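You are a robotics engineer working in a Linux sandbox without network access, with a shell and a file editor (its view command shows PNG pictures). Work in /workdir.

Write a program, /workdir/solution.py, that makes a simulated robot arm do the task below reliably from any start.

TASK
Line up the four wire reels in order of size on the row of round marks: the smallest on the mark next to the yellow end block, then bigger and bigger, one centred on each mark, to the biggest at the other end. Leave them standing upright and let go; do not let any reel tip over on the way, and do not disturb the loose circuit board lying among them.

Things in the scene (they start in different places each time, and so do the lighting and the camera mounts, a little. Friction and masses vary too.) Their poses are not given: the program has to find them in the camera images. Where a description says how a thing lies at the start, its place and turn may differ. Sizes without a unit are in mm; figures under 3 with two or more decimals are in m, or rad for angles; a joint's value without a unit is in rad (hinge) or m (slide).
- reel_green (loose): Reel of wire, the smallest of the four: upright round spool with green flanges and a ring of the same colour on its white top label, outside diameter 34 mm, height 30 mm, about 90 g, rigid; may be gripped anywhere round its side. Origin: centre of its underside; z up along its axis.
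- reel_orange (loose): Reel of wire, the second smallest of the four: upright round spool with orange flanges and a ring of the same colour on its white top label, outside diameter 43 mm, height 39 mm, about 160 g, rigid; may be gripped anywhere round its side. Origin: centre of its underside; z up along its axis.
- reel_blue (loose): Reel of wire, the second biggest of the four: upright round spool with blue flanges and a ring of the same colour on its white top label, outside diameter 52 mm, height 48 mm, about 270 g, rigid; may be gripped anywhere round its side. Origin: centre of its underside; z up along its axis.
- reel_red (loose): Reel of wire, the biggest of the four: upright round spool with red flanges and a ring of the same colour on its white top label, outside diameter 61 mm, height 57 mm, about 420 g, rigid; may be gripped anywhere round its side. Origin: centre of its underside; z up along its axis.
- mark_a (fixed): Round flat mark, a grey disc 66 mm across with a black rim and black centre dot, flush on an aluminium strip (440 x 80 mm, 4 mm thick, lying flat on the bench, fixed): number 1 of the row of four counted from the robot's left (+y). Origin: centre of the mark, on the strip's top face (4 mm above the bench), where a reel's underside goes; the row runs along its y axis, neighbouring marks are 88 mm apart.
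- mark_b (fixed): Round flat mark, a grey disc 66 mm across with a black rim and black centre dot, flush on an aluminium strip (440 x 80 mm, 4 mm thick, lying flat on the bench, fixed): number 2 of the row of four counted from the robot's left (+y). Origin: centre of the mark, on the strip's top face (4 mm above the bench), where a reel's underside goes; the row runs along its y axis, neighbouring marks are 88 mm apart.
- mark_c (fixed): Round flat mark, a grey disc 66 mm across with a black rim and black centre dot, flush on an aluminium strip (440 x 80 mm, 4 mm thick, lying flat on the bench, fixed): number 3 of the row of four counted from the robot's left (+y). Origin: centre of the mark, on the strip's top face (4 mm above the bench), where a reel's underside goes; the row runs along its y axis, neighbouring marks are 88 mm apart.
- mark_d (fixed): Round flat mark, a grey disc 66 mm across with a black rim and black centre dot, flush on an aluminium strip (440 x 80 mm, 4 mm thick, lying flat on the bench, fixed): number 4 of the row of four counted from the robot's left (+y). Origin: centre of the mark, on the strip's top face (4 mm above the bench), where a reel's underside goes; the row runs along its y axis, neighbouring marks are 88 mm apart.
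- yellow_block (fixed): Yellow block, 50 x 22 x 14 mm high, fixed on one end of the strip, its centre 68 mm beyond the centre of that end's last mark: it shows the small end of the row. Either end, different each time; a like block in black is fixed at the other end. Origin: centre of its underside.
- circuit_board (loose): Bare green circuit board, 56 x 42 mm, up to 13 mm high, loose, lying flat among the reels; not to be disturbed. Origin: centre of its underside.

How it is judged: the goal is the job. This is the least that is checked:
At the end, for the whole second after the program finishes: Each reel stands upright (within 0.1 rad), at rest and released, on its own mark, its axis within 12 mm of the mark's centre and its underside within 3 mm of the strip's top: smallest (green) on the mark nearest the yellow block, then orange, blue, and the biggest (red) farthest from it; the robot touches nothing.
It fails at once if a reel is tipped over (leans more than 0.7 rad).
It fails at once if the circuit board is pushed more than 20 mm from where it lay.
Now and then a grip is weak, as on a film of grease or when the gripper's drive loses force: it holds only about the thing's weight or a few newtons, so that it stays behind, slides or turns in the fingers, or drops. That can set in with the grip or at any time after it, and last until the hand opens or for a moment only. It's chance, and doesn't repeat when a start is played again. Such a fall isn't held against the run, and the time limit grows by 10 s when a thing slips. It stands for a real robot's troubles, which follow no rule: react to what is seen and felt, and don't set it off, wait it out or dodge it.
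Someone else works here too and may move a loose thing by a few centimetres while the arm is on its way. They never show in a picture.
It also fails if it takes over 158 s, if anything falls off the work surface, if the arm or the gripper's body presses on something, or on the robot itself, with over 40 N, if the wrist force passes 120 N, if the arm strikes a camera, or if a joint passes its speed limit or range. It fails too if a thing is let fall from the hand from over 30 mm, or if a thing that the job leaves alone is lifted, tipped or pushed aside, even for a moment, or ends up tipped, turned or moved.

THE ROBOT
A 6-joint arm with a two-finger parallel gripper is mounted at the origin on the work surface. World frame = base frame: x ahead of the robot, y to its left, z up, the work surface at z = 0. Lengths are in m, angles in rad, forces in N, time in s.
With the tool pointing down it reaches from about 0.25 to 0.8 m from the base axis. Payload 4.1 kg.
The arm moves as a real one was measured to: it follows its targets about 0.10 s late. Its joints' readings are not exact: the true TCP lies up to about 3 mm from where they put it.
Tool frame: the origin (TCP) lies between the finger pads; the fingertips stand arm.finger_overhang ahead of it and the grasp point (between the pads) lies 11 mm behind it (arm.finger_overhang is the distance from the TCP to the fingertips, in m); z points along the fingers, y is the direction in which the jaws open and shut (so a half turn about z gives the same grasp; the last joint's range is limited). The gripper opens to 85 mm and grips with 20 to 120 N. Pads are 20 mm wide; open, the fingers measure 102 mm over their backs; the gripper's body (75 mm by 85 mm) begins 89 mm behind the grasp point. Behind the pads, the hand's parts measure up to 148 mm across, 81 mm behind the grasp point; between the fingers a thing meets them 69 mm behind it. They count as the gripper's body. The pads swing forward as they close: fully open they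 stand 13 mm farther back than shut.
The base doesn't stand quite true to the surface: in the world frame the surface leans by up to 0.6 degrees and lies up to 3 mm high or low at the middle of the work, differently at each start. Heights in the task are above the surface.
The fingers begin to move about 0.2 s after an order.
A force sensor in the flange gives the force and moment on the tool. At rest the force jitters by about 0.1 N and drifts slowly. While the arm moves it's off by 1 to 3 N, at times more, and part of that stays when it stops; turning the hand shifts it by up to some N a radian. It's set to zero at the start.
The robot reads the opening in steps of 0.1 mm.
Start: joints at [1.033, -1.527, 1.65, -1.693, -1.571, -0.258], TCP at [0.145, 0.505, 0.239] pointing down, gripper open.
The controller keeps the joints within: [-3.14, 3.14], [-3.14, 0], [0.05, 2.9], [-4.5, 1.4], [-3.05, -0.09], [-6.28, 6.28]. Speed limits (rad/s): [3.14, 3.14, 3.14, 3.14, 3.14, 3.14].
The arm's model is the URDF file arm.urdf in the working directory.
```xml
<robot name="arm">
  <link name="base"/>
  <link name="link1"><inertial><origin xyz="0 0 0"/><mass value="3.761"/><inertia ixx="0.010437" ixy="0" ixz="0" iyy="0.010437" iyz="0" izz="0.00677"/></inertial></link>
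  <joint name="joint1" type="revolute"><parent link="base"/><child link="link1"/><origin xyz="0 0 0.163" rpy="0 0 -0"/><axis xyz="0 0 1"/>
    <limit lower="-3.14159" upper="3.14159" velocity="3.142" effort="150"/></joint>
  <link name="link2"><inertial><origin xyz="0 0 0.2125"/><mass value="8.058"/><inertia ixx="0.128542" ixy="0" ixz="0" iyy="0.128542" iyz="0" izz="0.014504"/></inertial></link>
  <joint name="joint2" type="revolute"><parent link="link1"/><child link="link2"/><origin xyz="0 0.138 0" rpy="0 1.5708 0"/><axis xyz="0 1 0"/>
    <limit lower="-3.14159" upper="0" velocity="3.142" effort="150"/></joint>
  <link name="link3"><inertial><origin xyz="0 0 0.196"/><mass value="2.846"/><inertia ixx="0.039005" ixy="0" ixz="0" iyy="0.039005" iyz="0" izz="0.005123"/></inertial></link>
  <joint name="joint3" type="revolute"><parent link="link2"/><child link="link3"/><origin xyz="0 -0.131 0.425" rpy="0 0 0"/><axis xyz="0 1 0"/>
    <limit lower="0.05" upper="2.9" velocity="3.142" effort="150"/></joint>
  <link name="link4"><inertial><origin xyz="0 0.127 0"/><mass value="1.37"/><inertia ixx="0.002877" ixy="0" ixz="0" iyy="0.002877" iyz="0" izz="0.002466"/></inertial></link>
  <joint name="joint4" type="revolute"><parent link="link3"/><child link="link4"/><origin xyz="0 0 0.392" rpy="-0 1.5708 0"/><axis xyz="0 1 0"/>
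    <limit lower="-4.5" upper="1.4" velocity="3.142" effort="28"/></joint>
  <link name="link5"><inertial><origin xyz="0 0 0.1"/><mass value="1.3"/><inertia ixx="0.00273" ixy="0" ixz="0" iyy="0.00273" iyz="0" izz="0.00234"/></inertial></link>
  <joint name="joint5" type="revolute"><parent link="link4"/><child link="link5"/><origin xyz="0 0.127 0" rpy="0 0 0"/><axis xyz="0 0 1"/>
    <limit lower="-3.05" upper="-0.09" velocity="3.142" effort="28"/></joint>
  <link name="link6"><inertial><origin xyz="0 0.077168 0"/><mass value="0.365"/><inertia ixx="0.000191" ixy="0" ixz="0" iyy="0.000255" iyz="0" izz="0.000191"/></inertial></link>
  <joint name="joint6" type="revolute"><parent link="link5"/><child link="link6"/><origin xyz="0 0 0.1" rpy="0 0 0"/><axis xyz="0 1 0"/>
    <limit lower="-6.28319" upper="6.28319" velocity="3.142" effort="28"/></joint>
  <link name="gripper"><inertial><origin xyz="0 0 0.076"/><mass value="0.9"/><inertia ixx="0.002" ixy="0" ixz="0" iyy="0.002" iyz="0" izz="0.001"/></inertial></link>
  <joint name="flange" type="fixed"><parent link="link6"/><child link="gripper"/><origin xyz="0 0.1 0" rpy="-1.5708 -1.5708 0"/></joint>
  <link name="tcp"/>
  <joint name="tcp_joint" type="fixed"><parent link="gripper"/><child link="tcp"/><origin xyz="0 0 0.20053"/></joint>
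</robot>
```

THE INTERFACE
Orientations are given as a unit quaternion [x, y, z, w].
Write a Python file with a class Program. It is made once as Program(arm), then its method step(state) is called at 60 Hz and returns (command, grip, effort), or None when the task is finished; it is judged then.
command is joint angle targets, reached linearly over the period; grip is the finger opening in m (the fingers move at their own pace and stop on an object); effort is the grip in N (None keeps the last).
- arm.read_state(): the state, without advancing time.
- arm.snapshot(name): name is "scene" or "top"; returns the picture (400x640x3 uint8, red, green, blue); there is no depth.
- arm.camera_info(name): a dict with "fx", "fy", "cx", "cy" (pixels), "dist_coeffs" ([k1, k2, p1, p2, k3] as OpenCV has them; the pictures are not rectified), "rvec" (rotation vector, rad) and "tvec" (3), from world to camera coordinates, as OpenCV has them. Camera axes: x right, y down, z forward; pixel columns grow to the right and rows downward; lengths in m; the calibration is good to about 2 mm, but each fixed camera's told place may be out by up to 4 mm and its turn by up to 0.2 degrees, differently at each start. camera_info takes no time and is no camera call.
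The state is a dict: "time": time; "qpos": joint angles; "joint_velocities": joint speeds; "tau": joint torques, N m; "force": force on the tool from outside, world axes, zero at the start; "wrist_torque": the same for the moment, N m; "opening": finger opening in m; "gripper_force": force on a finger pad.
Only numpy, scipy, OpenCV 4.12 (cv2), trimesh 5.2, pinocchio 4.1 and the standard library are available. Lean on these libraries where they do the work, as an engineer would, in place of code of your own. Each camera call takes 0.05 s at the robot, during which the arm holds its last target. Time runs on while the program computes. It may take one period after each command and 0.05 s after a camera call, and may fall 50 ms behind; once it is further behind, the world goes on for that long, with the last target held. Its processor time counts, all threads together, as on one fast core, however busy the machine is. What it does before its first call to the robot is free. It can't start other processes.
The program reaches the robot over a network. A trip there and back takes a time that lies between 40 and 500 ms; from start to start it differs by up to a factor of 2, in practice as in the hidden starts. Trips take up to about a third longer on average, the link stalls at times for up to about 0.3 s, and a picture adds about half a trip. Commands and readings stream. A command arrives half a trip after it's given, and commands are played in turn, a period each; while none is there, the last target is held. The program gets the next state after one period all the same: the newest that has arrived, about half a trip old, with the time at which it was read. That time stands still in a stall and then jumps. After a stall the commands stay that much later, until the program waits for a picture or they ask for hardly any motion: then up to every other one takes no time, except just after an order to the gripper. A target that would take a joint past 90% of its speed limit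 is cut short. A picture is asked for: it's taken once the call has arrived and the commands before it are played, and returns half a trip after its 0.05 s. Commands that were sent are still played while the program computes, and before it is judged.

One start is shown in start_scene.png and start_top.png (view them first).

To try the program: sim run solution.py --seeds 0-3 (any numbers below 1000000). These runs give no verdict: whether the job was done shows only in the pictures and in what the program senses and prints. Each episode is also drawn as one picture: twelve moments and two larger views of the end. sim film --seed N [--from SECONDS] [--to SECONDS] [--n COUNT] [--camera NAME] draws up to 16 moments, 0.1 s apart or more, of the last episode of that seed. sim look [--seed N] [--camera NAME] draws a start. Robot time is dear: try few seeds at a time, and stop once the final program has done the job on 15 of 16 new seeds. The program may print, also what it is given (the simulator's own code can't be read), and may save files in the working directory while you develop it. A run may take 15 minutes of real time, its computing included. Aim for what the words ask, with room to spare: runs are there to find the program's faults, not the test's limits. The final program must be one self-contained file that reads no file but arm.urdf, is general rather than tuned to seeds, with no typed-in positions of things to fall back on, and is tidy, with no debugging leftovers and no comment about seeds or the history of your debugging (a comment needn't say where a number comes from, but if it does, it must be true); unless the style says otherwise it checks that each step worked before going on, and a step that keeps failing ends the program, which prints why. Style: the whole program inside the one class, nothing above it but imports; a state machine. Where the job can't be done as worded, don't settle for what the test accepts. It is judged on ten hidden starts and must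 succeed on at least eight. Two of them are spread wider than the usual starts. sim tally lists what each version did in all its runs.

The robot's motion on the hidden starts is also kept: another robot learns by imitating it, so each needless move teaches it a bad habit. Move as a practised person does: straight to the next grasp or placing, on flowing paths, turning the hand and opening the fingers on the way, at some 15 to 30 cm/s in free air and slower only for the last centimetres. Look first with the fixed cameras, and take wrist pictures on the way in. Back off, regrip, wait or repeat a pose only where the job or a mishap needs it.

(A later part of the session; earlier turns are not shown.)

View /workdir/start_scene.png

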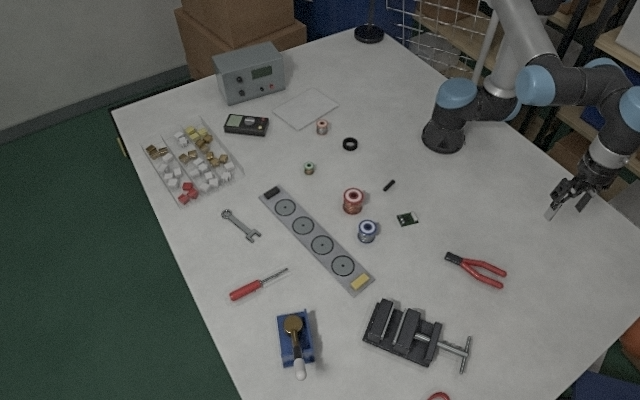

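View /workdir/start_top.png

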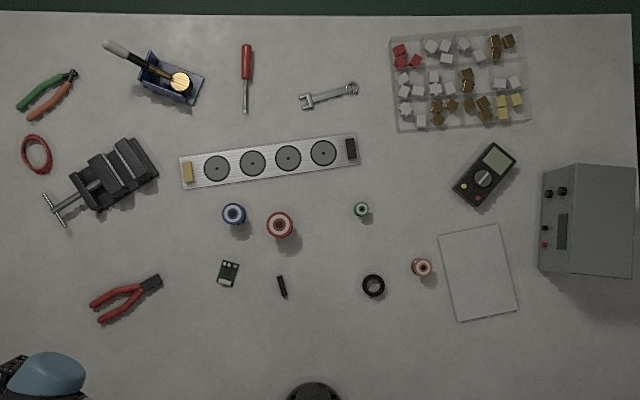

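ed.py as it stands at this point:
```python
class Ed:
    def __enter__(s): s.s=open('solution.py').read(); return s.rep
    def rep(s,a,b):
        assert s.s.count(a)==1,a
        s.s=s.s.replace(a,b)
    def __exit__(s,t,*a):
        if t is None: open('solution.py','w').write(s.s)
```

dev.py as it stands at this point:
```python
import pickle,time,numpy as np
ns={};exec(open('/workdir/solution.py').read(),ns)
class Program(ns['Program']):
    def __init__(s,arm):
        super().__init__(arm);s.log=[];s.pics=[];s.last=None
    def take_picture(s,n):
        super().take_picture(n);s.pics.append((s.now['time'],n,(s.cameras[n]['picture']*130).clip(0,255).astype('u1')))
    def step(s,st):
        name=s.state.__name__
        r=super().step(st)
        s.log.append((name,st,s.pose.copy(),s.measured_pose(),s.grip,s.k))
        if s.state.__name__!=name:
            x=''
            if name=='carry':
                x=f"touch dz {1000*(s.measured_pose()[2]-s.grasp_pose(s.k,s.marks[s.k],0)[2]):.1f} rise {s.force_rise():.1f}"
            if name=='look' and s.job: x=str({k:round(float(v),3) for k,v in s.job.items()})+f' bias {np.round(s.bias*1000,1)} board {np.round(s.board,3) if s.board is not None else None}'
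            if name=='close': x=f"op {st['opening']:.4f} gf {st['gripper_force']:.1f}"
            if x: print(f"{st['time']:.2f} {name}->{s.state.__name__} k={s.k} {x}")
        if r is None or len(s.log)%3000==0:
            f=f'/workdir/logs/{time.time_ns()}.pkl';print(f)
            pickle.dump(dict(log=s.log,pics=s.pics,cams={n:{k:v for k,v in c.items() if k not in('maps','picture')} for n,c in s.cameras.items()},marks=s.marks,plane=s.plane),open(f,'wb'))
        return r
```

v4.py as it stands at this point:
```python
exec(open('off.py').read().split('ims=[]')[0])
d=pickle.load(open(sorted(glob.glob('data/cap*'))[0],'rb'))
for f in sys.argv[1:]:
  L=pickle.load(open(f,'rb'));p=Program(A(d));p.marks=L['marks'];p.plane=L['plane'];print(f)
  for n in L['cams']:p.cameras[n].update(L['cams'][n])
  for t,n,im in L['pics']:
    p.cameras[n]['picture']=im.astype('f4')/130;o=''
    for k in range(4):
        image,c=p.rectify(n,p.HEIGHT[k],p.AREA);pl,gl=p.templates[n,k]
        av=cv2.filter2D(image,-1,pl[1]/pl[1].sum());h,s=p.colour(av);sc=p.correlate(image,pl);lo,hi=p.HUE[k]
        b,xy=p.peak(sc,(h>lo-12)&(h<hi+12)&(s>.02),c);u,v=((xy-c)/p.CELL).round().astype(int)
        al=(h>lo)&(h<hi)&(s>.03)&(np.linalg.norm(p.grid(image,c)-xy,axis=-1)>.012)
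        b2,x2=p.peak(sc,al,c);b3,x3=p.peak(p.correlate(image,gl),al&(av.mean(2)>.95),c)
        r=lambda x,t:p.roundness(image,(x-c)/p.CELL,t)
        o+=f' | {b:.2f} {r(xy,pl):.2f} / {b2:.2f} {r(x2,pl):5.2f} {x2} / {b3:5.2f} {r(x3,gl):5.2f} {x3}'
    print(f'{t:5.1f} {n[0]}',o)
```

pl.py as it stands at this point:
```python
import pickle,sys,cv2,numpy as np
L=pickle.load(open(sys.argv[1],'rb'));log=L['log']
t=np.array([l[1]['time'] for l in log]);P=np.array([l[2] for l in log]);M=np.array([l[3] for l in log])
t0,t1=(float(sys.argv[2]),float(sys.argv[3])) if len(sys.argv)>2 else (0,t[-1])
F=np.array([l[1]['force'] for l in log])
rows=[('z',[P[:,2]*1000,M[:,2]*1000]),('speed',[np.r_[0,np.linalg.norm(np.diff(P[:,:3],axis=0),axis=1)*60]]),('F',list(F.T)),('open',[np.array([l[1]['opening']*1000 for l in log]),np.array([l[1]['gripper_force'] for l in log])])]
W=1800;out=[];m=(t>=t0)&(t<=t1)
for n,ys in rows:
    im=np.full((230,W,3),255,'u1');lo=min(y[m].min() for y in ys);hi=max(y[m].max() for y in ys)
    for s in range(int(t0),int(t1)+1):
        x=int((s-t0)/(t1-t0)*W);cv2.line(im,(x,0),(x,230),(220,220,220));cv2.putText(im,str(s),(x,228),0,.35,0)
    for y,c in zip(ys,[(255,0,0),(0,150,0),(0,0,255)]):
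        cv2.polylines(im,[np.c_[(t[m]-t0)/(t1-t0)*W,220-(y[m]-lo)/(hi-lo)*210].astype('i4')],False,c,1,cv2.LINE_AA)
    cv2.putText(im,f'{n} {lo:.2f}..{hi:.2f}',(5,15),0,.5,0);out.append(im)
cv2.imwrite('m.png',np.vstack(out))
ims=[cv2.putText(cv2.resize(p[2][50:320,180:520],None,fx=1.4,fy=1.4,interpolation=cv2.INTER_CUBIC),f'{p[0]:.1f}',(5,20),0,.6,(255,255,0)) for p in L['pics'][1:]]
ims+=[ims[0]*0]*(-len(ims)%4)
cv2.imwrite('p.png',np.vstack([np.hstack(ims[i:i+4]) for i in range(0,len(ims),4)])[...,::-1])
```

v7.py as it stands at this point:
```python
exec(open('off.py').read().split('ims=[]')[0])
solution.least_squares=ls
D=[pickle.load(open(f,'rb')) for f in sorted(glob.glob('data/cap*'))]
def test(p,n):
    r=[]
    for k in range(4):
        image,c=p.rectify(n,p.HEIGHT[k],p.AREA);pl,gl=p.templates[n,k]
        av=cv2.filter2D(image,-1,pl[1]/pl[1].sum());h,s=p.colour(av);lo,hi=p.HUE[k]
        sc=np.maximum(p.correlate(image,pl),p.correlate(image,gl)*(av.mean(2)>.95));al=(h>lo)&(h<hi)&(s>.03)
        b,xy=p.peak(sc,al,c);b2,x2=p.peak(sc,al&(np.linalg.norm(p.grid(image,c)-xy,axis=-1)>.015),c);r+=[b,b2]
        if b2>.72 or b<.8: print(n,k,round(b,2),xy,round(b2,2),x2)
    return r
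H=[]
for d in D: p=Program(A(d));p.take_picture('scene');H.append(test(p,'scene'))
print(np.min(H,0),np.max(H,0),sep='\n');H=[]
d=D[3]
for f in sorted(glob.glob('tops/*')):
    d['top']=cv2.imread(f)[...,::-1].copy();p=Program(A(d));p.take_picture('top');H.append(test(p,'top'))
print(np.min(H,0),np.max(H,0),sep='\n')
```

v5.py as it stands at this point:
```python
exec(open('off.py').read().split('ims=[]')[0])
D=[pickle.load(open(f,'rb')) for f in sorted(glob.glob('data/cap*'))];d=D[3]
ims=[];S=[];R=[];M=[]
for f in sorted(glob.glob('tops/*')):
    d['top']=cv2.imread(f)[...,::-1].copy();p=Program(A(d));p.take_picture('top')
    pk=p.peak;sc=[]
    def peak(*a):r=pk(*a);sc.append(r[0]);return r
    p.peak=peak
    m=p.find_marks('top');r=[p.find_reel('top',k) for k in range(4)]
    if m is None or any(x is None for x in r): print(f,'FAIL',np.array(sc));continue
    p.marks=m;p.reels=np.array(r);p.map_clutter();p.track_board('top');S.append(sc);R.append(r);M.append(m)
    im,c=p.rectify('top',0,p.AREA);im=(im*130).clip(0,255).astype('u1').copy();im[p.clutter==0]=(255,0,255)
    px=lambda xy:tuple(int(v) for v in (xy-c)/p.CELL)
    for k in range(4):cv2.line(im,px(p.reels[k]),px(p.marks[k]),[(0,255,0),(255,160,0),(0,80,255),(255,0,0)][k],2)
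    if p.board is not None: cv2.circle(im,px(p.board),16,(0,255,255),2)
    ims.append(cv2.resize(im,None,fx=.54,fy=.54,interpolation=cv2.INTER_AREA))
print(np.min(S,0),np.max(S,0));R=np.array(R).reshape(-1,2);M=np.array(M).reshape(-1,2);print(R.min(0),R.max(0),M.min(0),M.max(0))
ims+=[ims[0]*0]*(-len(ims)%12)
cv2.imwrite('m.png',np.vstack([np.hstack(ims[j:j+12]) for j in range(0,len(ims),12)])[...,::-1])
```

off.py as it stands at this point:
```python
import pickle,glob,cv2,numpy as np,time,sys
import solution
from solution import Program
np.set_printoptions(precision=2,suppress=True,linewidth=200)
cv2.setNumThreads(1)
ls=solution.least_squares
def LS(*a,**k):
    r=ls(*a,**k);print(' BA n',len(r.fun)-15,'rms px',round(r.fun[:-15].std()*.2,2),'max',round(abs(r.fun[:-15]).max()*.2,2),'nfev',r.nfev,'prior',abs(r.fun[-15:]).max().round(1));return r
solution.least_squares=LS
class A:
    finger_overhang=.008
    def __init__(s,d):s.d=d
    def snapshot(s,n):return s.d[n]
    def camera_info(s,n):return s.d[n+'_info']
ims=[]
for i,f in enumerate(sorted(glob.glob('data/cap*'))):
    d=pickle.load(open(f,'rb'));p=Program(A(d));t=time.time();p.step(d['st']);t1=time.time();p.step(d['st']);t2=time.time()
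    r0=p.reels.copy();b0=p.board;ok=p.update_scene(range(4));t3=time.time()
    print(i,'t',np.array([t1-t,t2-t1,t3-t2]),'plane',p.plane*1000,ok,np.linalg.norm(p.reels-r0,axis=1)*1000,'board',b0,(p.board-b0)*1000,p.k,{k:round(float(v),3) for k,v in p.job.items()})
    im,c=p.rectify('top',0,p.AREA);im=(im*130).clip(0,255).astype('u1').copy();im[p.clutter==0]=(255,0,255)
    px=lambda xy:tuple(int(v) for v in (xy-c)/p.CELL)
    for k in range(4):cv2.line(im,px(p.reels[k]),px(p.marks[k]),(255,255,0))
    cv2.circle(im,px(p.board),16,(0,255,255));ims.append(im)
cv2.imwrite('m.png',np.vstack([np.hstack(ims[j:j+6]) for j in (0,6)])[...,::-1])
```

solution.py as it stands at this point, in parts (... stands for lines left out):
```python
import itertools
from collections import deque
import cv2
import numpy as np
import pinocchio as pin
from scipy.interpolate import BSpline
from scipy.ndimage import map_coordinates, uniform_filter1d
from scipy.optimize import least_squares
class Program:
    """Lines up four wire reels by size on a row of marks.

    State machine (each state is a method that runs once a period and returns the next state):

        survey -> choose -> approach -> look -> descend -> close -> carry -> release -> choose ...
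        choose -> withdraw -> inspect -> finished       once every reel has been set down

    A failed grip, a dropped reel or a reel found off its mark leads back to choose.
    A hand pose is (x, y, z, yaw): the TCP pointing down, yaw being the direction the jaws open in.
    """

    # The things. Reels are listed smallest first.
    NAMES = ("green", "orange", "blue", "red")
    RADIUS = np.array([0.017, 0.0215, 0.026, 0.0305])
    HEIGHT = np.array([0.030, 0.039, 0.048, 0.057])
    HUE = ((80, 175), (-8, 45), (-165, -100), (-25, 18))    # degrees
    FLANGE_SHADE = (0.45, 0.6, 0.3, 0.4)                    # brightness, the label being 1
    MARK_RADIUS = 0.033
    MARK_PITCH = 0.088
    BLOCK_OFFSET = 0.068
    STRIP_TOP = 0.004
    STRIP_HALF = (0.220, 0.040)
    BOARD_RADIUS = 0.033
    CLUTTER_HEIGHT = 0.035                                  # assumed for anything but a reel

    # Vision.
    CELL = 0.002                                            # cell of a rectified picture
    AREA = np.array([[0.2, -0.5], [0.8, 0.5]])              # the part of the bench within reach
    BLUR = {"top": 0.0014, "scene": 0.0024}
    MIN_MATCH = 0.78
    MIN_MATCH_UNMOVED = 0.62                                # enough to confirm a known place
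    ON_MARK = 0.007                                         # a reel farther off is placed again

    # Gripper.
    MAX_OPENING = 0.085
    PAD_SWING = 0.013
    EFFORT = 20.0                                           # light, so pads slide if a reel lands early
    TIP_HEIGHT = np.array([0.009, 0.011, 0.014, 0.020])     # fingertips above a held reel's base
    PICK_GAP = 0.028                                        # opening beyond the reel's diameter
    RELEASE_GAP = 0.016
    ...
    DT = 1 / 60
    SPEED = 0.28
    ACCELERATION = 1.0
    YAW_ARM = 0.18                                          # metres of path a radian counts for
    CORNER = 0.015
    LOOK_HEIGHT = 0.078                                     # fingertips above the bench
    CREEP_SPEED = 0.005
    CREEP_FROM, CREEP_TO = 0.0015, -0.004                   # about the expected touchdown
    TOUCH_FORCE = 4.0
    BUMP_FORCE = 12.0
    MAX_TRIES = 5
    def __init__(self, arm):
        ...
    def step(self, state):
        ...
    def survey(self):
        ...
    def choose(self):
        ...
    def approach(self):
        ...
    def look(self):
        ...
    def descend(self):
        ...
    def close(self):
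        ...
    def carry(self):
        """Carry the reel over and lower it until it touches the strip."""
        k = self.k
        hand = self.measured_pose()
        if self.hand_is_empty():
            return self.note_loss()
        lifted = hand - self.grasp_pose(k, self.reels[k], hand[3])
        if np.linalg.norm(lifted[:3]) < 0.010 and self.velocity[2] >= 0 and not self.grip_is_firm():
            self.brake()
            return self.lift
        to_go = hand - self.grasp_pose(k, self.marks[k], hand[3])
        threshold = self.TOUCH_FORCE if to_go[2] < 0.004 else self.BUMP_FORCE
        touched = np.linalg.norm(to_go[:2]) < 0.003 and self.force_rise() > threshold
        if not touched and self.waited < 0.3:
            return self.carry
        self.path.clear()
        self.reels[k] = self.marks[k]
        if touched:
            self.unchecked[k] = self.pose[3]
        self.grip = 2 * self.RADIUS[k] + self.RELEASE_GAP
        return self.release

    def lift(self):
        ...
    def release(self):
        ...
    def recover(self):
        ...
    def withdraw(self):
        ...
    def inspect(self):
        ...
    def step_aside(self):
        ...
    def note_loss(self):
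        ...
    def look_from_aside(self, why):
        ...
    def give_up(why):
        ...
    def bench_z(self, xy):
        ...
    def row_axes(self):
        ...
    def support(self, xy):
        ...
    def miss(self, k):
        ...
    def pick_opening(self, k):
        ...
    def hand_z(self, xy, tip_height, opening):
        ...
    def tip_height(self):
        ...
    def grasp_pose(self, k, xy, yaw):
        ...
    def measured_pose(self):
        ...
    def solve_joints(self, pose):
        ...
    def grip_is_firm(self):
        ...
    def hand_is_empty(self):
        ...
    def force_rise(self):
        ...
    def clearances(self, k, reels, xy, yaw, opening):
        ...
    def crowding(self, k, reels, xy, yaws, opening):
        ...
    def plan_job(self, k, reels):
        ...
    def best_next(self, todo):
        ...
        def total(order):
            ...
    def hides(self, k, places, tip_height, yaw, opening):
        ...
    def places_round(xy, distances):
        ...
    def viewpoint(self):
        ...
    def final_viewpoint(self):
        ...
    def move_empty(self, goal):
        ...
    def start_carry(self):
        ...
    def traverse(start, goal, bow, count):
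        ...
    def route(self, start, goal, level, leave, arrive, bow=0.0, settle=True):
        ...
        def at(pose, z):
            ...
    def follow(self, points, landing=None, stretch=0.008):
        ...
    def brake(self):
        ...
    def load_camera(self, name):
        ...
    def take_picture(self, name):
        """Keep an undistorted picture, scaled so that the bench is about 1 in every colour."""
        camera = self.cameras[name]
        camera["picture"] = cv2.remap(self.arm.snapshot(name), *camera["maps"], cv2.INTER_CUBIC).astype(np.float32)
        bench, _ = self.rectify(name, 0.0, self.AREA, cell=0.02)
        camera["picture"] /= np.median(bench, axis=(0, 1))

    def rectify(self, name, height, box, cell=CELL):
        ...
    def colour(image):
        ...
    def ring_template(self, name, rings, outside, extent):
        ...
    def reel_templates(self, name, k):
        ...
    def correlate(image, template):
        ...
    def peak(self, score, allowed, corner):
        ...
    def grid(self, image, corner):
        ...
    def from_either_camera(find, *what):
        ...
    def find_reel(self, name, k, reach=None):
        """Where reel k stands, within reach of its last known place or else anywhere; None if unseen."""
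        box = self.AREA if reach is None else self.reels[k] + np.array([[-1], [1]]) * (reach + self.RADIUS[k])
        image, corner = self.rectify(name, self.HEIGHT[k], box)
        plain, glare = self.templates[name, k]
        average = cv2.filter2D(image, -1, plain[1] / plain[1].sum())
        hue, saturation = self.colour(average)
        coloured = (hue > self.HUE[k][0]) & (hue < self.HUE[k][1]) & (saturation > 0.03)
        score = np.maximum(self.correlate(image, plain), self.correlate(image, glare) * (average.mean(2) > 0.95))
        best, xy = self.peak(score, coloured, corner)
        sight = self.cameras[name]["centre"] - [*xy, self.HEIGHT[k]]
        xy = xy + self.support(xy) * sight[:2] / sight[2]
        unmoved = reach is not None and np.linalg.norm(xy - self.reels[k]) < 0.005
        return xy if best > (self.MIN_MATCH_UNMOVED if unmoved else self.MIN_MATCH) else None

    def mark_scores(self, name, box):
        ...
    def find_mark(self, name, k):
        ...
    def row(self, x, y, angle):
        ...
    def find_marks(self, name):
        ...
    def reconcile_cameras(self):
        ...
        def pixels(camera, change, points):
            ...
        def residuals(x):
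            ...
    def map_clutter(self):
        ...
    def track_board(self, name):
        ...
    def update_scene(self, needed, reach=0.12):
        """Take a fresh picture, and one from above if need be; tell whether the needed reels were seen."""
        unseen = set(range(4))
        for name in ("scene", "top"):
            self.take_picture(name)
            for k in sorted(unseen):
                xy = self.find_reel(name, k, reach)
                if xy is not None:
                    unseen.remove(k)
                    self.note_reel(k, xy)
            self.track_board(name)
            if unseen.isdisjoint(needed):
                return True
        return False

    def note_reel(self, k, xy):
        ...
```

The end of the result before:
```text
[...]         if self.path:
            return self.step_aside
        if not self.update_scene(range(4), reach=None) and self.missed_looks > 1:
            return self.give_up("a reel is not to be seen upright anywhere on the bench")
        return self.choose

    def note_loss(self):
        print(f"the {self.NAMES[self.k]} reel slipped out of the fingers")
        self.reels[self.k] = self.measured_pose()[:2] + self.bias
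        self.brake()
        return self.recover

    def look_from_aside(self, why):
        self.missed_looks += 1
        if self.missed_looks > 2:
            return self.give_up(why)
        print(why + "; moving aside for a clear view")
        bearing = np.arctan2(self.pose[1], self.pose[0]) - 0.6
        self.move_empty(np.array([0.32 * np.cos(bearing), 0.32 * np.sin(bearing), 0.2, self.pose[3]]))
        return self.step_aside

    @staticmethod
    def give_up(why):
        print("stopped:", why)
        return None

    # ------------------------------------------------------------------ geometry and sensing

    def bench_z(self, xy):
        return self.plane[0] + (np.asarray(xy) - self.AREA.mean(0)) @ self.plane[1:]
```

```bash
cd /workdir; python3 - <<'E'
from ed import Ed
with Ed() as rep:
    rep("self.velocity[2] >= 0 and not","self.velocity[2] > 0 and not")
    rep('''    A failed grip, a dropped reel or a reel found off its mark leads back to choose.
''','''    A failed grip, a lost reel (lift, recover), a hidden reel (step_aside) or a reel found off its
    mark leads back to choose.
''')
import pickle,cv2,numpy as np,glob
# board in first and last scene picture of every logged run
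rows=[]
exec(open('off.py').read().split('ims=[]')[0]);solution.least_squares=ls
d=pickle.load(open(sorted(glob.glob('data/cap*'))[0],'rb'))
for f in sorted(glob.glob('logs/*')):
    L=pickle.load(open(f,'rb'));p=Program(A(d));p.marks=L['marks'];p.plane=L['plane']
    for n in L['cams']:p.cameras[n].update(L['cams'][n])
    p.cameras['top']['picture']=L['pics'][0][2].astype('f4')/130;p.reels=np.array([p.find_reel('top',k) for k in range(4)]);p.track_board('top');c=[]
    for i in(1,-2,-1):
        p.cameras['scene']['picture']=L['pics'][i][2].astype('f4');c.append(cv2.resize(p.rectify('scene',.003,p.board+np.array([[-.05],[.05]]))[0],(170,170),interpolation=cv2.INTER_CUBIC))
    rows.append(np.vstack(c))
cv2.imwrite('m.png',np.hstack(rows)[...,::-1].clip(0,255).astype('u1'))
E
sim run solution.py --seeds 200-203
```

View /workdir/m.png

```text
seed 200: ran (32.44 s, 0.86 s of it while the program computed)
  peaks (forces smoothed over 0.04 s; joint_speed as a share of its limit): {'wrist_N': 20.03, 'joint_speed': 0.26}
  printed:
    done; seen off centre by green 0.3 mm, orange 1.5 mm, blue 0.3 mm, red 3.0 mm
seed 201: ran (33.6 s, 0.8 s of it while the program computed)
  peaks (forces smoothed over 0.04 s; joint_speed as a share of its limit): {'wrist_N': 25.56, 'joint_speed': 0.27}
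  printed:
    the red reel slipped out of the fingers
    done; seen off centre by green 2.9 mm, orange 1.5 mm, blue 1.4 mm, red 2.7 mm
seed 202: ran (33.78 s, 0.43 s of it while the program computed)
  peaks (forces smoothed over 0.04 s; joint_speed as a share of its limit): {'wrist_N': 43.16, 'joint_speed': 0.26}
  printed:
    the orange reel slipped out of the fingers
    done; seen off centre by green 1.5 mm, orange 1.3 mm, blue 1.1 mm, red 2.4 mm
seed 203: ran (34.58 s, 1.27 s of it while the program computed)
  peaks (forces smoothed over 0.04 s; joint_speed as a share of its limit): {'wrist_N': 29.02, 'joint_speed': 0.29}; upsets: ['reel_green was moved 23 mm at 2.8 s']
  printed:
    the green reel is not to be seen upright; moving aside for a clear view
    the green reel is 23 mm from where it was expected
    done; seen off centre by green 0.9 mm, orange 0.2 mm, blue 1.0 mm, red 0.6 mm
seed 200 drawn, picture: /workdir/pics/film_26_200.png
seed 201 drawn, picture: /workdir/pics/film_26_201.png
seed 202 drawn, picture: /workdir/pics/film_26_202.png
seed 203 drawn, picture: /workdir/pics/film_26_203.png
4 run
```

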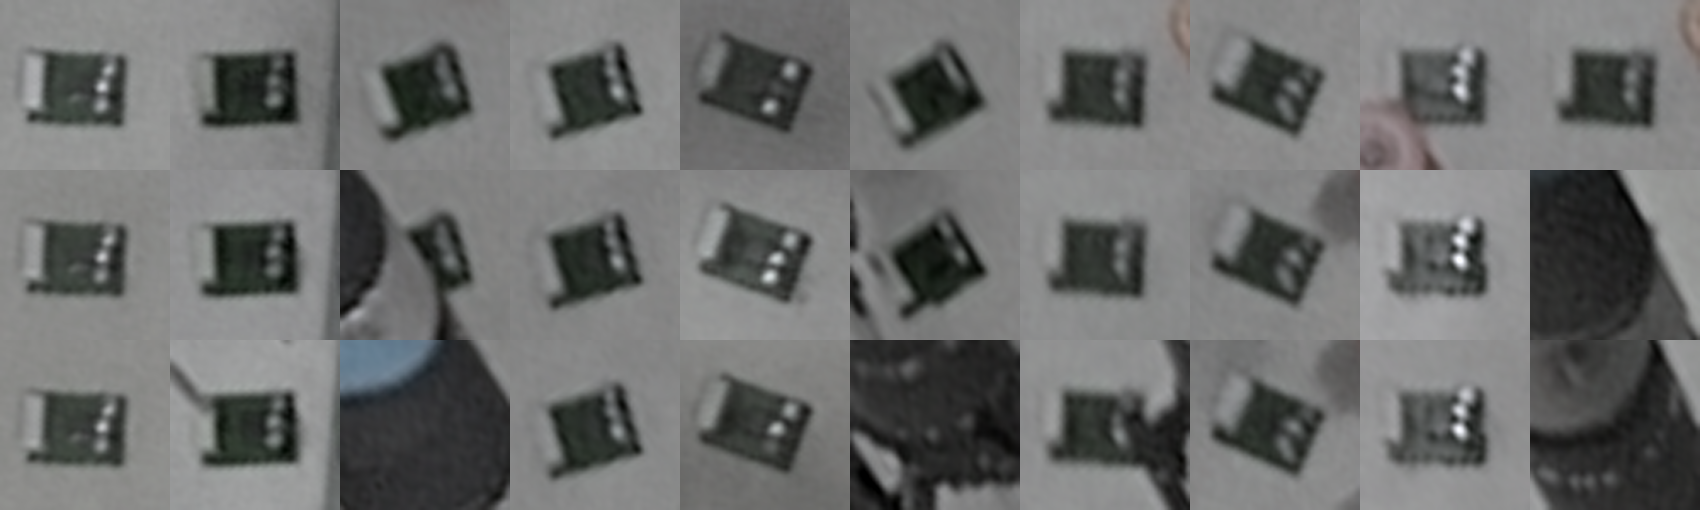

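```bash
cd /workdir; sim run dev.py --seeds 203 | cut -c1-150; f=$(ls logs/* | tail -1); python3 v4.py $f | cut -c1-75; python3 pl.py $f;  python3 - $f <<'E'
import pickle,sys,cv2,numpy as np
L=pickle.load(open(sys.argv[1],'rb'))
cv2.imwrite('p.png',cv2.resize(np.hstack([L['pics'][i][2][100:330,260:480] for i in (1,2)]),None,fx=4,fy=4,interpolation=cv2.INTER_CUBIC)[...,::-1])
E
```

View /workdir/p.png

```text
seed 203: ran (34.57 s, 1.32 s of it while the program computed)
  peaks (forces smoothed over 0.04 s; joint_speed as a share of its limit): {'wrist_N': 30.0, 'joint_speed': 0.29}; upsets: ['reel_green was moved 23 
  printed:
    the green reel is not to be seen upright; moving aside for a clear view
    3.02 look->step_aside k=0 {'pick_yaw': -0.279, 'place_yaw': -0.279, 'bow': 0.0, 'lift': 0.03, 'blocked': 0.0, 'cost': 0.291} bias [0. 0.] board [ 
    the green reel is 23 mm from where it was expected
    8.32 look->descend k=0 {'pick_yaw': -0.367, 'place_yaw': -0.367, 'bow': 0.0, 'lift': 0.03, 'blocked': 0.0, 'cost': 0.307} bias [0. 0.] board [ 0.3
    10.28 close->carry k=0 op 0.0326 gf 19.5
    12.90 carry->release k=0 touch dz -0.2 rise 4.6
    15.01 look->descend k=1 {'pick_yaw': -0.367, 'place_yaw': -0.367, 'bow': 0.0, 'lift': 0.037, 'blocked': 0.0, 'cost': 0.21} bias [-0.  0.] board [ 
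    16.68 close->carry k=1 op 0.0418 gf 19.8
    19.07 carry->release k=1 touch dz -0.2 rise 6.0
    20.95 look->descend k=3 {'pick_yaw': -0.367, 'place_yaw': -0.367, 'bow': 0.0, 'lift': 0.046, 'blocked': 0.0, 'cost': 0.148} bias [-0.1  0. ] board
    22.62 close->carry k=3 op 0.0603 gf 16.5
    24.78 carry->release k=3 touch dz 0.3 rise 4.0
    26.79 look->descend k=2 {'pick_yaw': -0.367, 'place_yaw': -0.367, 'bow': 0.03, 'lift': 0.086, 'blocked': 0.0, 'cost': 0.455} bias [-0.2  0.1] boar
    28.48 close->carry k=2 op 0.0509 gf 21.4
    31.23 carry->release k=2 touch dz 0.2 rise 4.3
    done; seen off centre by green 0.9 mm, orange 0.1 mm, blue 1.1 mm, red 0.6 mm
    /workdir/logs/1799216611832272107.pkl
seed 203 drawn, picture: /workdir/pics/film_27_203.png
1 run
logs/1799216611832272107.pkl
Traceback (most recent call last):
  File "/workdir/v4.py", line 15, in <module>
    o+=f' | {b:.2f} {r(xy,pl):.2f} / {b2:.2f} {r(x2,pl):5.2f} {x2} / {b3:5.2f} {r(x3,gl):5.2f} {x3}'
                     ~^^^^^^^
  File "/workdir/v4.py", line 14, in <lambda>
    r=lambda x,t:p.roundness(image,(x-c)/p.CELL,t)
                 ^^^^^^^^^^^
AttributeError: 'Program' object has no attribute 'roundness'
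```

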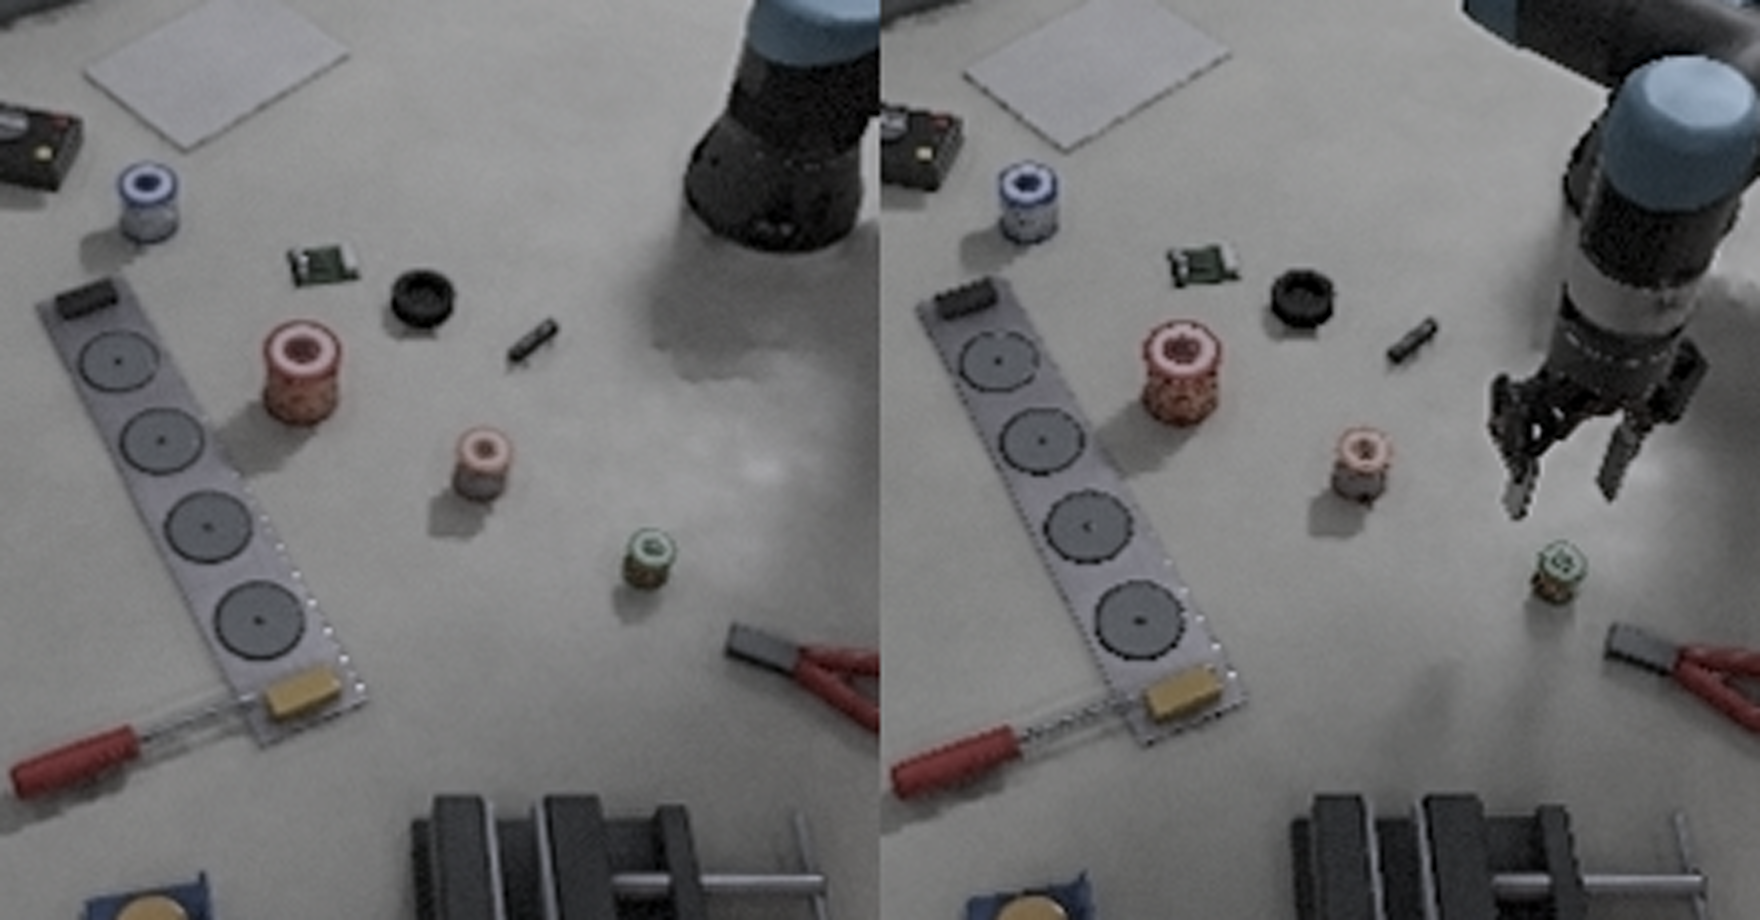

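```bash
cd /workdir; cat > v8.py <<'E'
exec(open('off.py').read().split('ims=[]')[0])
d=pickle.load(open(sorted(glob.glob('data/cap*'))[0],'rb'))
Ls=[pickle.load(open(f,'rb')) for f in sorted(glob.glob('logs/*'))]
for sig,bl in((0,.0024),(.6,.0028),(.8,.0031),(1.,.0035)):
  Program.BLUR={'top':.0014,'scene':bl};T=[];F=[]
  for li,L in enumerate(Ls):
    p=Program(A(d));p.marks=L['marks'];p.plane=L['plane']
    for n in L['cams']:p.cameras[n].update(L['cams'][n])
    for t,n,im in L['pics']:
        if n=='top':continue
        im=im.astype('f4')/130
        p.cameras[n]['picture']=cv2.GaussianBlur(im,(0,0),sig) if sig else im
        for k in range(4):
            image,c=p.rectify(n,p.HEIGHT[k],np.array([[.25,-.4],[.7,.42]]));pl,gl=p.templates[n,k]
            av=cv2.filter2D(image,-1,pl[1]/pl[1].sum());h,s=p.colour(av);lo,hi=p.HUE[k]
            sc=np.maximum(p.correlate(image,pl),p.correlate(image,gl)*(av.mean(2)>.95));al=(h>lo)&(h<hi)&(s>.03)
            b,xy=p.peak(sc,al,c);b2,x2=p.peak(sc,al&(np.linalg.norm(p.grid(image,c)-xy,axis=-1)>.015),c)
            T.append(b);F.append((b2,k))
            if li==len(Ls)-1 and k==0 and t<4: print(sig,t,round(b,2),xy,round(b2,2),p.correlate(image,gl)[al].max(),av.mean(2)[tuple(((xy-c)/p.CELL).round().astype(int)[::-1])])
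  F=np.array(F);print(sig,np.sort(T)[:40],[F[F[:,1]==k,0].max().round(2) for k in range(4)])
E
python3 v8.py
```

```text
0 0.0 0.84 [0.35 0.25] 0.55 0.8002436 0.90033203
0 3.025 0.6 [0.34 0.27] 0.55 0.7347986 0.8002544
0 [0.4  0.43 0.47 0.48 0.5  0.57 0.59 0.6  0.6  0.64 0.65 0.66 0.72 0.72 0.73 0.81 0.82 0.82 0.83 0.83 0.83 0.84 0.84 0.85 0.85 0.85 0.86 0.86 0.86 0.86 0.87 0.87 0.87 0.87 0.87 0.87 0.87 0.87 0.88
 0.88] [np.float64(0.63), np.float64(0.77), np.float64(0.68), np.float64(0.68)]
0.6 0.0 0.88 [0.35 0.25] 0.59 0.8819642 0.89809126
0.6 3.025 0.7 [0.34 0.27] 0.59 0.7415388 0.85341305
0.6 [0.45 0.52 0.53 0.55 0.6  0.61 0.62 0.63 0.68 0.7  0.72 0.74 0.74 0.81 0.82 0.82 0.83 0.83 0.83 0.84 0.84 0.84 0.85 0.85 0.86 0.86 0.86 0.86 0.87 0.87 0.87 0.87 0.87 0.87 0.87 0.87 0.87 0.88 0.88
 0.88] [np.float64(0.64), np.float64(0.77), np.float64(0.71), np.float64(0.76)]
0.8 0.0 0.9 [0.35 0.25] 0.6 0.9213796 0.895991
0.8 3.025 0.79 [0.34 0.27] 0.59 0.82971823 0.8534959
0.8 [0.46 0.58 0.61 0.64 0.65 0.65 0.65 0.7  0.72 0.75 0.78 0.79 0.79 0.81 0.81 0.81 0.82 0.82 0.82 0.83 0.83 0.84 0.84 0.84 0.84 0.84 0.85 0.85 0.85 0.85 0.86 0.86 0.86 0.86 0.86 0.86 0.86 0.86 0.87
 0.87] [np.float64(0.67), np.float64(0.76), np.float64(0.73), np.float64(0.8)]
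1.0 0.0 0.9 [0.35 0.25] 0.64 0.93861777 0.89339274
1.0 3.025 0.83 [0.34 0.27] 0.61 0.8768796 0.853432
1.0 [0.53 0.54 0.61 0.68 0.72 0.72 0.72 0.73 0.75 0.77 0.77 0.78 0.79 0.79 0.79 0.8  0.81 0.81 0.82 0.82 0.82 0.82 0.83 0.83 0.83 0.83 0.83 0.83 0.84 0.84 0.84 0.84 0.84 0.84 0.85 0.85 0.85 0.85 0.86
 0.86] [np.float64(0.71), np.float64(0.76), np.float64(0.78), np.float64(0.82)]
```

```bash
cd /workdir; python3 - <<'E'
from ed import Ed
with Ed() as rep:
    rep('''    BLUR = {"top": 0.0014, "scene": 0.0024}
    MIN_MATCH = 0.78
    MIN_MATCH_UNMOVED = 0.62                                # enough to confirm a known place
''','''    BLUR = {"top": 0.0020, "scene": 0.0029}                 # of a smoothed picture, on the bench
    MIN_MATCH = ((0.004, 0.008, 0.05, 0.07),                # by distance from the last known place
                 (0.66, 0.73, 0.74, 0.80))
''')
    rep('''        camera["picture"] = cv2.remap(self.arm.snapshot(name), *camera["maps"], cv2.INTER_CUBIC).astype(np.float32)
''','''        smooth = cv2.GaussianBlur(self.arm.snapshot(name).astype(np.float32), (0, 0), 0.7)
        camera["picture"] = cv2.remap(smooth, *camera["maps"], cv2.INTER_CUBIC)
''')
    rep("Keep an undistorted picture,","Keep a smoothed, undistorted picture,")
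    rep('''        coloured = (hue''','''        allowed = (hue''')
    rep('''(average.mean(2) > 0.95))
        best, xy = self.peak(score, coloured, corner)
''','''(average.mean(2) > 0.82))
        if reach is not None:
            cells = self.grid(image, corner)
            for j in {0, 1, 2, 3} - {k}:
                gap = np.hypot(*np.moveaxis(cells - self.reels[j], -1, 0)) - self.RADIUS[j] - self.RADIUS[k]
                allowed &= gap > -0.010
        best, xy = self.peak(score, allowed, corner)
''')
    rep('''        unmoved = reach is not None and np.linalg.norm(xy - self.reels[k]) < 0.005
        return xy if best > (self.MIN_MATCH_UNMOVED if unmoved else self.MIN_MATCH) else None
''','''        moved = np.inf if reach is None else np.linalg.norm(xy - self.reels[k])
        return xy if best > np.interp(moved, *self.MIN_MATCH) else None
''')
    rep('''"""Take a fresh picture, and one from above if need be; tell whether the needed reels were seen."""''','''"""Take a fresh picture, and more if need be; tell whether the needed reels were seen."""''')
    rep('''for name in ("scene", "top"):''','''for name in ("scene", "top", "scene"):''')
E
python3 v7.py; python3 v5.py;  OMP_NUM_THREADS=1 python3 off.py | cut -c1-110
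cat > v9.py <<'E'
exec(open('off.py').read().split('ims=[]')[0])
d=pickle.load(open(sorted(glob.glob('data/cap*'))[0],'rb'))
for f in sorted(glob.glob('logs/*')):
    L=pickle.load(open(f,'rb'));p=Program(A(d));p.marks=L['marks'];p.plane=L['plane'];print(f)
    for n in L['cams']:p.cameras[n].update(L['cams'][n])
    tt=np.array([l[1]['time'] for l in L['log']])
    for t,n,im in L['pics']:
        p.cameras[n]['picture']=cv2.GaussianBlur(im.astype('f4')/130,(0,0),.7)
        if p.reels is None: p.reels=np.array([p.find_reel(n,k) for k in range(4)]);continue
        last=[l for l in L['log'] if l[1]['time']<t and l[0] in('carry',)]
        if last and last[-1][1]['time']>prev: p.reels[last[-1][5]]=last[-1][3][:2]
        prev=t;pk=Program.peak;sc=[]
        def peak(*a):r=pk(p,*a);sc.append(r[0]);return r
        p.peak=peak;o=''
        for k in range(4):
            xy=p.find_reel(n,k,.12);o+=f' | {sc[-1]:.2f} '+('  --' if xy is None else f'{np.linalg.norm(xy-p.reels[k])*1000:4.0f}')
            if xy is not None:p.reels[k]=xy
        if min(sc)<.82 or '--' in o or t>0 and any(int(x.split()[1])>6 for x in o.split('|')[1:]): print(f'{t:5.1f}',n[0],'k',L['log'][np.abs(tt-t).argmin()][5],o)
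E
python3 v9.py
```

```text
scene 0 0.94 [0.56 0.1 ] 0.73 [0.54 0.09]
scene 3 0.93 [ 0.45 -0.04] 0.75 [ 0.51 -0.25]
scene 1 0.95 [0.52 0.07] 0.72 [ 0.71 -0.3 ]
[0.83 0.41 0.91 0.65 0.9  0.48 0.92 0.44]
[0.96 0.73 0.98 0.72 0.98 0.71 0.98 0.75]
top 1 0.97 [ 0.42 -0.25] 0.73 [0.65 0.23]
top 1 0.97 [ 0.52 -0.17] 0.73 [0.36 0.3 ]
top 1 0.98 [0.44 0.08] 0.77 [ 0.61 -0.17]
top 1 0.98 [ 0.46 -0.04] 0.74 [ 0.7  -0.09]
top 1 0.95 [ 0.51 -0.13] 0.73 [ 0.63 -0.1 ]
top 1 0.97 [0.45 0.17] 0.74 [ 0.58 -0.16]
top 1 0.99 [ 0.33 -0.23] 0.75 [0.63 0.33]
[0.91 0.36 0.94 0.5  0.93 0.37 0.93 0.33]
[0.99 0.51 0.99 0.77 0.99 0.71 0.98 0.68]
[0.85 0.8  0.77 0.76 0.53 0.47 0.91 0.94 0.93 0.93 0.73] [0.97 0.96 0.95 0.93 0.69 0.58 0.99 0.99 0.99 0.98 0.86]
[ 0.31 -0.31] [0.58 0.37] [ 0.49 -0.26] [0.68 0.33]
 BA n 32 rms px 0.04 max 0.13 nfev 16 prior 1.3
0 t [1.08 0.04 0.12] plane [ 1.61 -0.72  4.94] True [0.7  0.14 0.27 0.18] board [0.48 0.23] [-1.57  2.27] 0 {'
 BA n 32 rms px 0.05 max 0.1 nfev 12 prior 0.7
1 t [1.07 0.04 0.1 ] plane [-0.77 -1.49  1.62] True [0.21 0.24 0.2  0.07] board [0.48 0.16] [-1.11  2.02] 2 {'
 BA n 32 rms px 0.06 max 0.13 nfev 7 prior 1.2
2 t [0.88 0.03 0.09] plane [ 0.48 -2.16 -1.6 ] True [0.48 0.3  0.59 0.43] board [0.45 0.25] [-4.77  0.56] 2 {'
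 BA n 32 rms px 0.05 max 0.11 nfev 11 prior 1.2
3 t [0.87 0.04 0.11] plane [-0.45  5.35 -0.23] True [0.22 0.53 0.24 0.22] board [ 0.43 -0.13] [1.15 2.23] 2 {'
 BA n 32 rms px 0.05 max 0.09 nfev 10 prior 1.2
4 t [1.05 0.04 0.12] plane [-0.05 -2.12  5.56] True [0.35 0.09 0.24 0.28] board [0.48 0.  ] [-0.75  2.39] 3 {'
 BA n 32 rms px 0.05 max 0.17 nfev 13 prior 1.3
5 t [1.06 0.04 0.11] plane [-0.27  1.2   6.06] True [0.5  0.26 0.66 0.14] board [ 0.44 -0.23] [1.1  3.59] 3 {'
 BA n 32 rms px 0.04 max 0.08 nfev 12 prior 0.4
6 t [1.05 0.04 0.11] plane [0.32 0.89 1.18] True [0.36 0.11 0.22 0.02] board [ 0.49 -0.11] [0.18 1.68] 3 {'pic
 BA n 32 rms px 0.08 max 0.22 nfev 9 prior 0.4
7 t [1.02 0.04 0.11] plane [ 0.23  0.44 -1.3 ] True [0.27 0.97 0.34 1.12] board [ 0.46 -0.12] [0. 0.] 2 {'pick
 BA n 32 rms px 0.04 max 0.11 nfev 10 prior 0.7
8 t [1.02 0.04 0.11] plane [ 0.6  -3.3  -0.02] True [0.12 0.2  0.34 0.12] board [ 0.48 -0.22] [-2.13  1.93] 0 
 BA n 32 rms px 0.04 max 0.08 nfev 13 prior 0.8
9 t [1.06 0.04 0.11] plane [-0.29 -2.53 -0.85] True [0.34 0.27 0.01 0.19] board [0.44 0.26] [-2.85  0.81] 3 {'
 BA n 32 rms px 0.04 max 0.1 nfev 10 prior 0.6
10 t [1.04 0.04 0.11] plane [ 0.08 -1.83  1.56] True [0.48 0.37 0.18 0.23] board [ 0.35 -0.24] [-1.95  1.37] 3
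 BA n 32 rms px 0.05 max 0.12 nfev 10 prior 0.5
11 t [1.03 0.04 0.12] plane [-0.47  0.7  -2.46] True [0.31 0.4  0.08 0.21] board [ 0.42 -0.26] [-1.76  1.58] 3
logs/1799215432786292287.pkl
  8.6 s k 1  | 0.95    1 | 0.81    0 | 0.96    0 | 0.55   --
  8.6 t k 1  | 0.97    0 | 0.47   -- | 0.98    0 | 0.98    0
logs/1799215443938371125.pkl
logs/1799215667606446144.pkl
  3.2 s k 2  | 0.98   25 | 0.98    0 | 0.98    0 | 0.98    0
logs/1799215667746882789.pkl
logs/1799215670424587469.pkl
 10.3 s k 1  | 0.31   -- | 0.96    0 | 0.94    3 | 0.95    0
 15.6 s k 0  | 0.82    1 | 0.96    4 | 0.96    0 | 0.58   --
logs/1799215670866411579.pkl
  0.0 s k None  | 0.82    0 | 0.95    0 | 0.92    1 | 0.97    0
  2.9 s k 3  | 0.80    0 | 0.92    0 | 0.91    0 | 0.95    0
 10.1 s k 0  | 0.91   19 | 0.94    0 | 0.91    0 | 0.93    3
logs/1799215705103723561.pkl
  3.5 s k 0  | 0.92    0 | 0.98    0 | 0.50   -- | 0.95    0
logs/1799215713088303799.pkl
  3.2 s k 3  | 0.94    1 | 0.98    0 | 0.62   -- | 0.97    0
 20.2 s k 1  | 0.96    0 | 0.96    7 | 0.98    0 | 0.95    0
logs/1799216300653381482.pkl
  3.5 s k 2  | 0.86   16 | 0.93    1 | 0.87    1 | 0.86    1
  7.8 s k 2  | 0.91    1 | 0.92    0 | 0.90   22 | 0.62   --
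 23.6 s k 0  | 0.89   25 | 0.70   -- | 0.85    1 | 0.91    0
logs/1799216334660530101.pkl
  3.5 s k 0  | 0.93    1 | 0.97    0 | 0.49   -- | 0.95    0
  7.4 s k 0  | 0.93    7 | 0.98    0 | 0.34   -- | 0.95    0
 34.9 s k 2  | 0.92    0 | 0.96    0 | 0.92   17 | 0.96    0
logs/1799216611832272107.pkl
  3.0 s k 0  | 0.80   24 | 0.93    0 | 0.95    0 | 0.93    0
  3.0 t k 0  | 0.50   -- | 0.96    0 | 0.98    0 | 0.97    0
  5.6 s k 0  | 0.81    0 | 0.94    0 | 0.95    0 | 0.93    0
  8.3 s k 0  | 0.78    1 | 0.94    0 | 0.95    0 | 0.93    0
```

```bash
cd /workdir; sed -i 's/(-8, 45), (-165/(-8, 32), (-165/' solution.py; python3 v7.py; cat > v10.py <<'E'
exec(open('off.py').read().split('ims=[]')[0])
D=[pickle.load(open(f,'rb')) for f in sorted(glob.glob('data/cap*'))];d=D[3];R=[];Q=[];V=[]
for f in sorted(glob.glob('tops/*')):
    d['top']=cv2.imread(f)[...,::-1].copy();p=Program(A(d));p.take_picture('top');p.now=d['st'];p.q=d['st']['qpos'];p.pose=p.measured_pose()
    p.marks=p.find_marks('top');p.reels=np.array([p.find_reel('top',k) for k in range(4)]);p.map_clutter();p.track_board('top')
    def play():
        while p.path:
            p.pose=p.path.popleft();q=p.solve_joints(p.pose);V.append(abs(q-p.q)*60);p.q=q;Q.append(q)
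    p.update_scene=lambda *a,**k:True
    for n in range(4):
        p.choose();play();k=p.k;off=np.linalg.norm(p.pose[:2]-p.reels[k]);p.grip=p.pick_opening(k);p.look();play();j=p.job
        a,b,_=p.clearances(k,p.reels,p.reels[k],np.array([j['pick_yaw']]),p.pick_opening(k));c,e,_=p.clearances(k,p.reels,p.marks[k],np.array([j['place_yaw']]),2*p.RADIUS[k]+.016)
        p.start_carry();play();p.reels[k]=p.marks[k];p.grip=2*p.RADIUS[k]+.016
        R.append([a.min()*1e3,b.min()*1e3,c.min()*1e3,e.min()*1e3,j['lift']*1e3,abs(j['bow'])*1e3,np.degrees(abs(j['pick_yaw']-j['place_yaw'])),off*1e3])
    p.choose();play()
print('pick reel, pick clutter, place reel, place clutter, lift, bow, turn, view offset');print(np.percentile(R,[0,2,10,50,90,100],axis=0));print(np.min(Q,0),np.max(Q,0),np.max(V,0))
E
python3 v10.py
```

```text
scene 0 0.94 [0.56 0.1 ] 0.73 [0.54 0.09]
scene 3 0.93 [ 0.45 -0.04] 0.75 [ 0.51 -0.25]
[0.83 0.41 0.91 0.52 0.9  0.48 0.92 0.44]
[0.96 0.73 0.98 0.69 0.98 0.71 0.98 0.75]
top 1 0.97 [ 0.52 -0.17] 0.73 [0.36 0.3 ]
top 1 0.98 [0.44 0.08] 0.77 [ 0.61 -0.17]
top 1 0.98 [ 0.46 -0.04] 0.74 [ 0.7  -0.09]
[0.91 0.36 0.94 0.45 0.93 0.37 0.93 0.33]
[0.99 0.51 0.99 0.77 0.99 0.71 0.98 0.68]
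pick reel, pick clutter, place reel, place clutter, lift, bow, turn, view offset
[[ 19.9    6.55  21.17  11.32  30.     0.     0.     0.  ]
 [ 20.92   8.18  22.58  13.88  30.     0.     0.     0.  ]
 [ 26.99  14.1   29.03  20.31  30.     0.     0.     0.  ]
 [ 87.02  50.91  42.04  40.3   46.     0.     0.     0.  ]
 [222.85 104.96 121.65 116.58  68.    60.     0.    10.  ]
 [316.19 150.15 248.71 129.57  86.    60.    30.    80.  ]]
[-1.02 -2.    1.31 -2.34 -1.57 -2.96] [ 1.03 -0.91  2.37 -1.69 -1.57  0.03] [0.77 0.69 0.9  0.81 0.   1.61]
```

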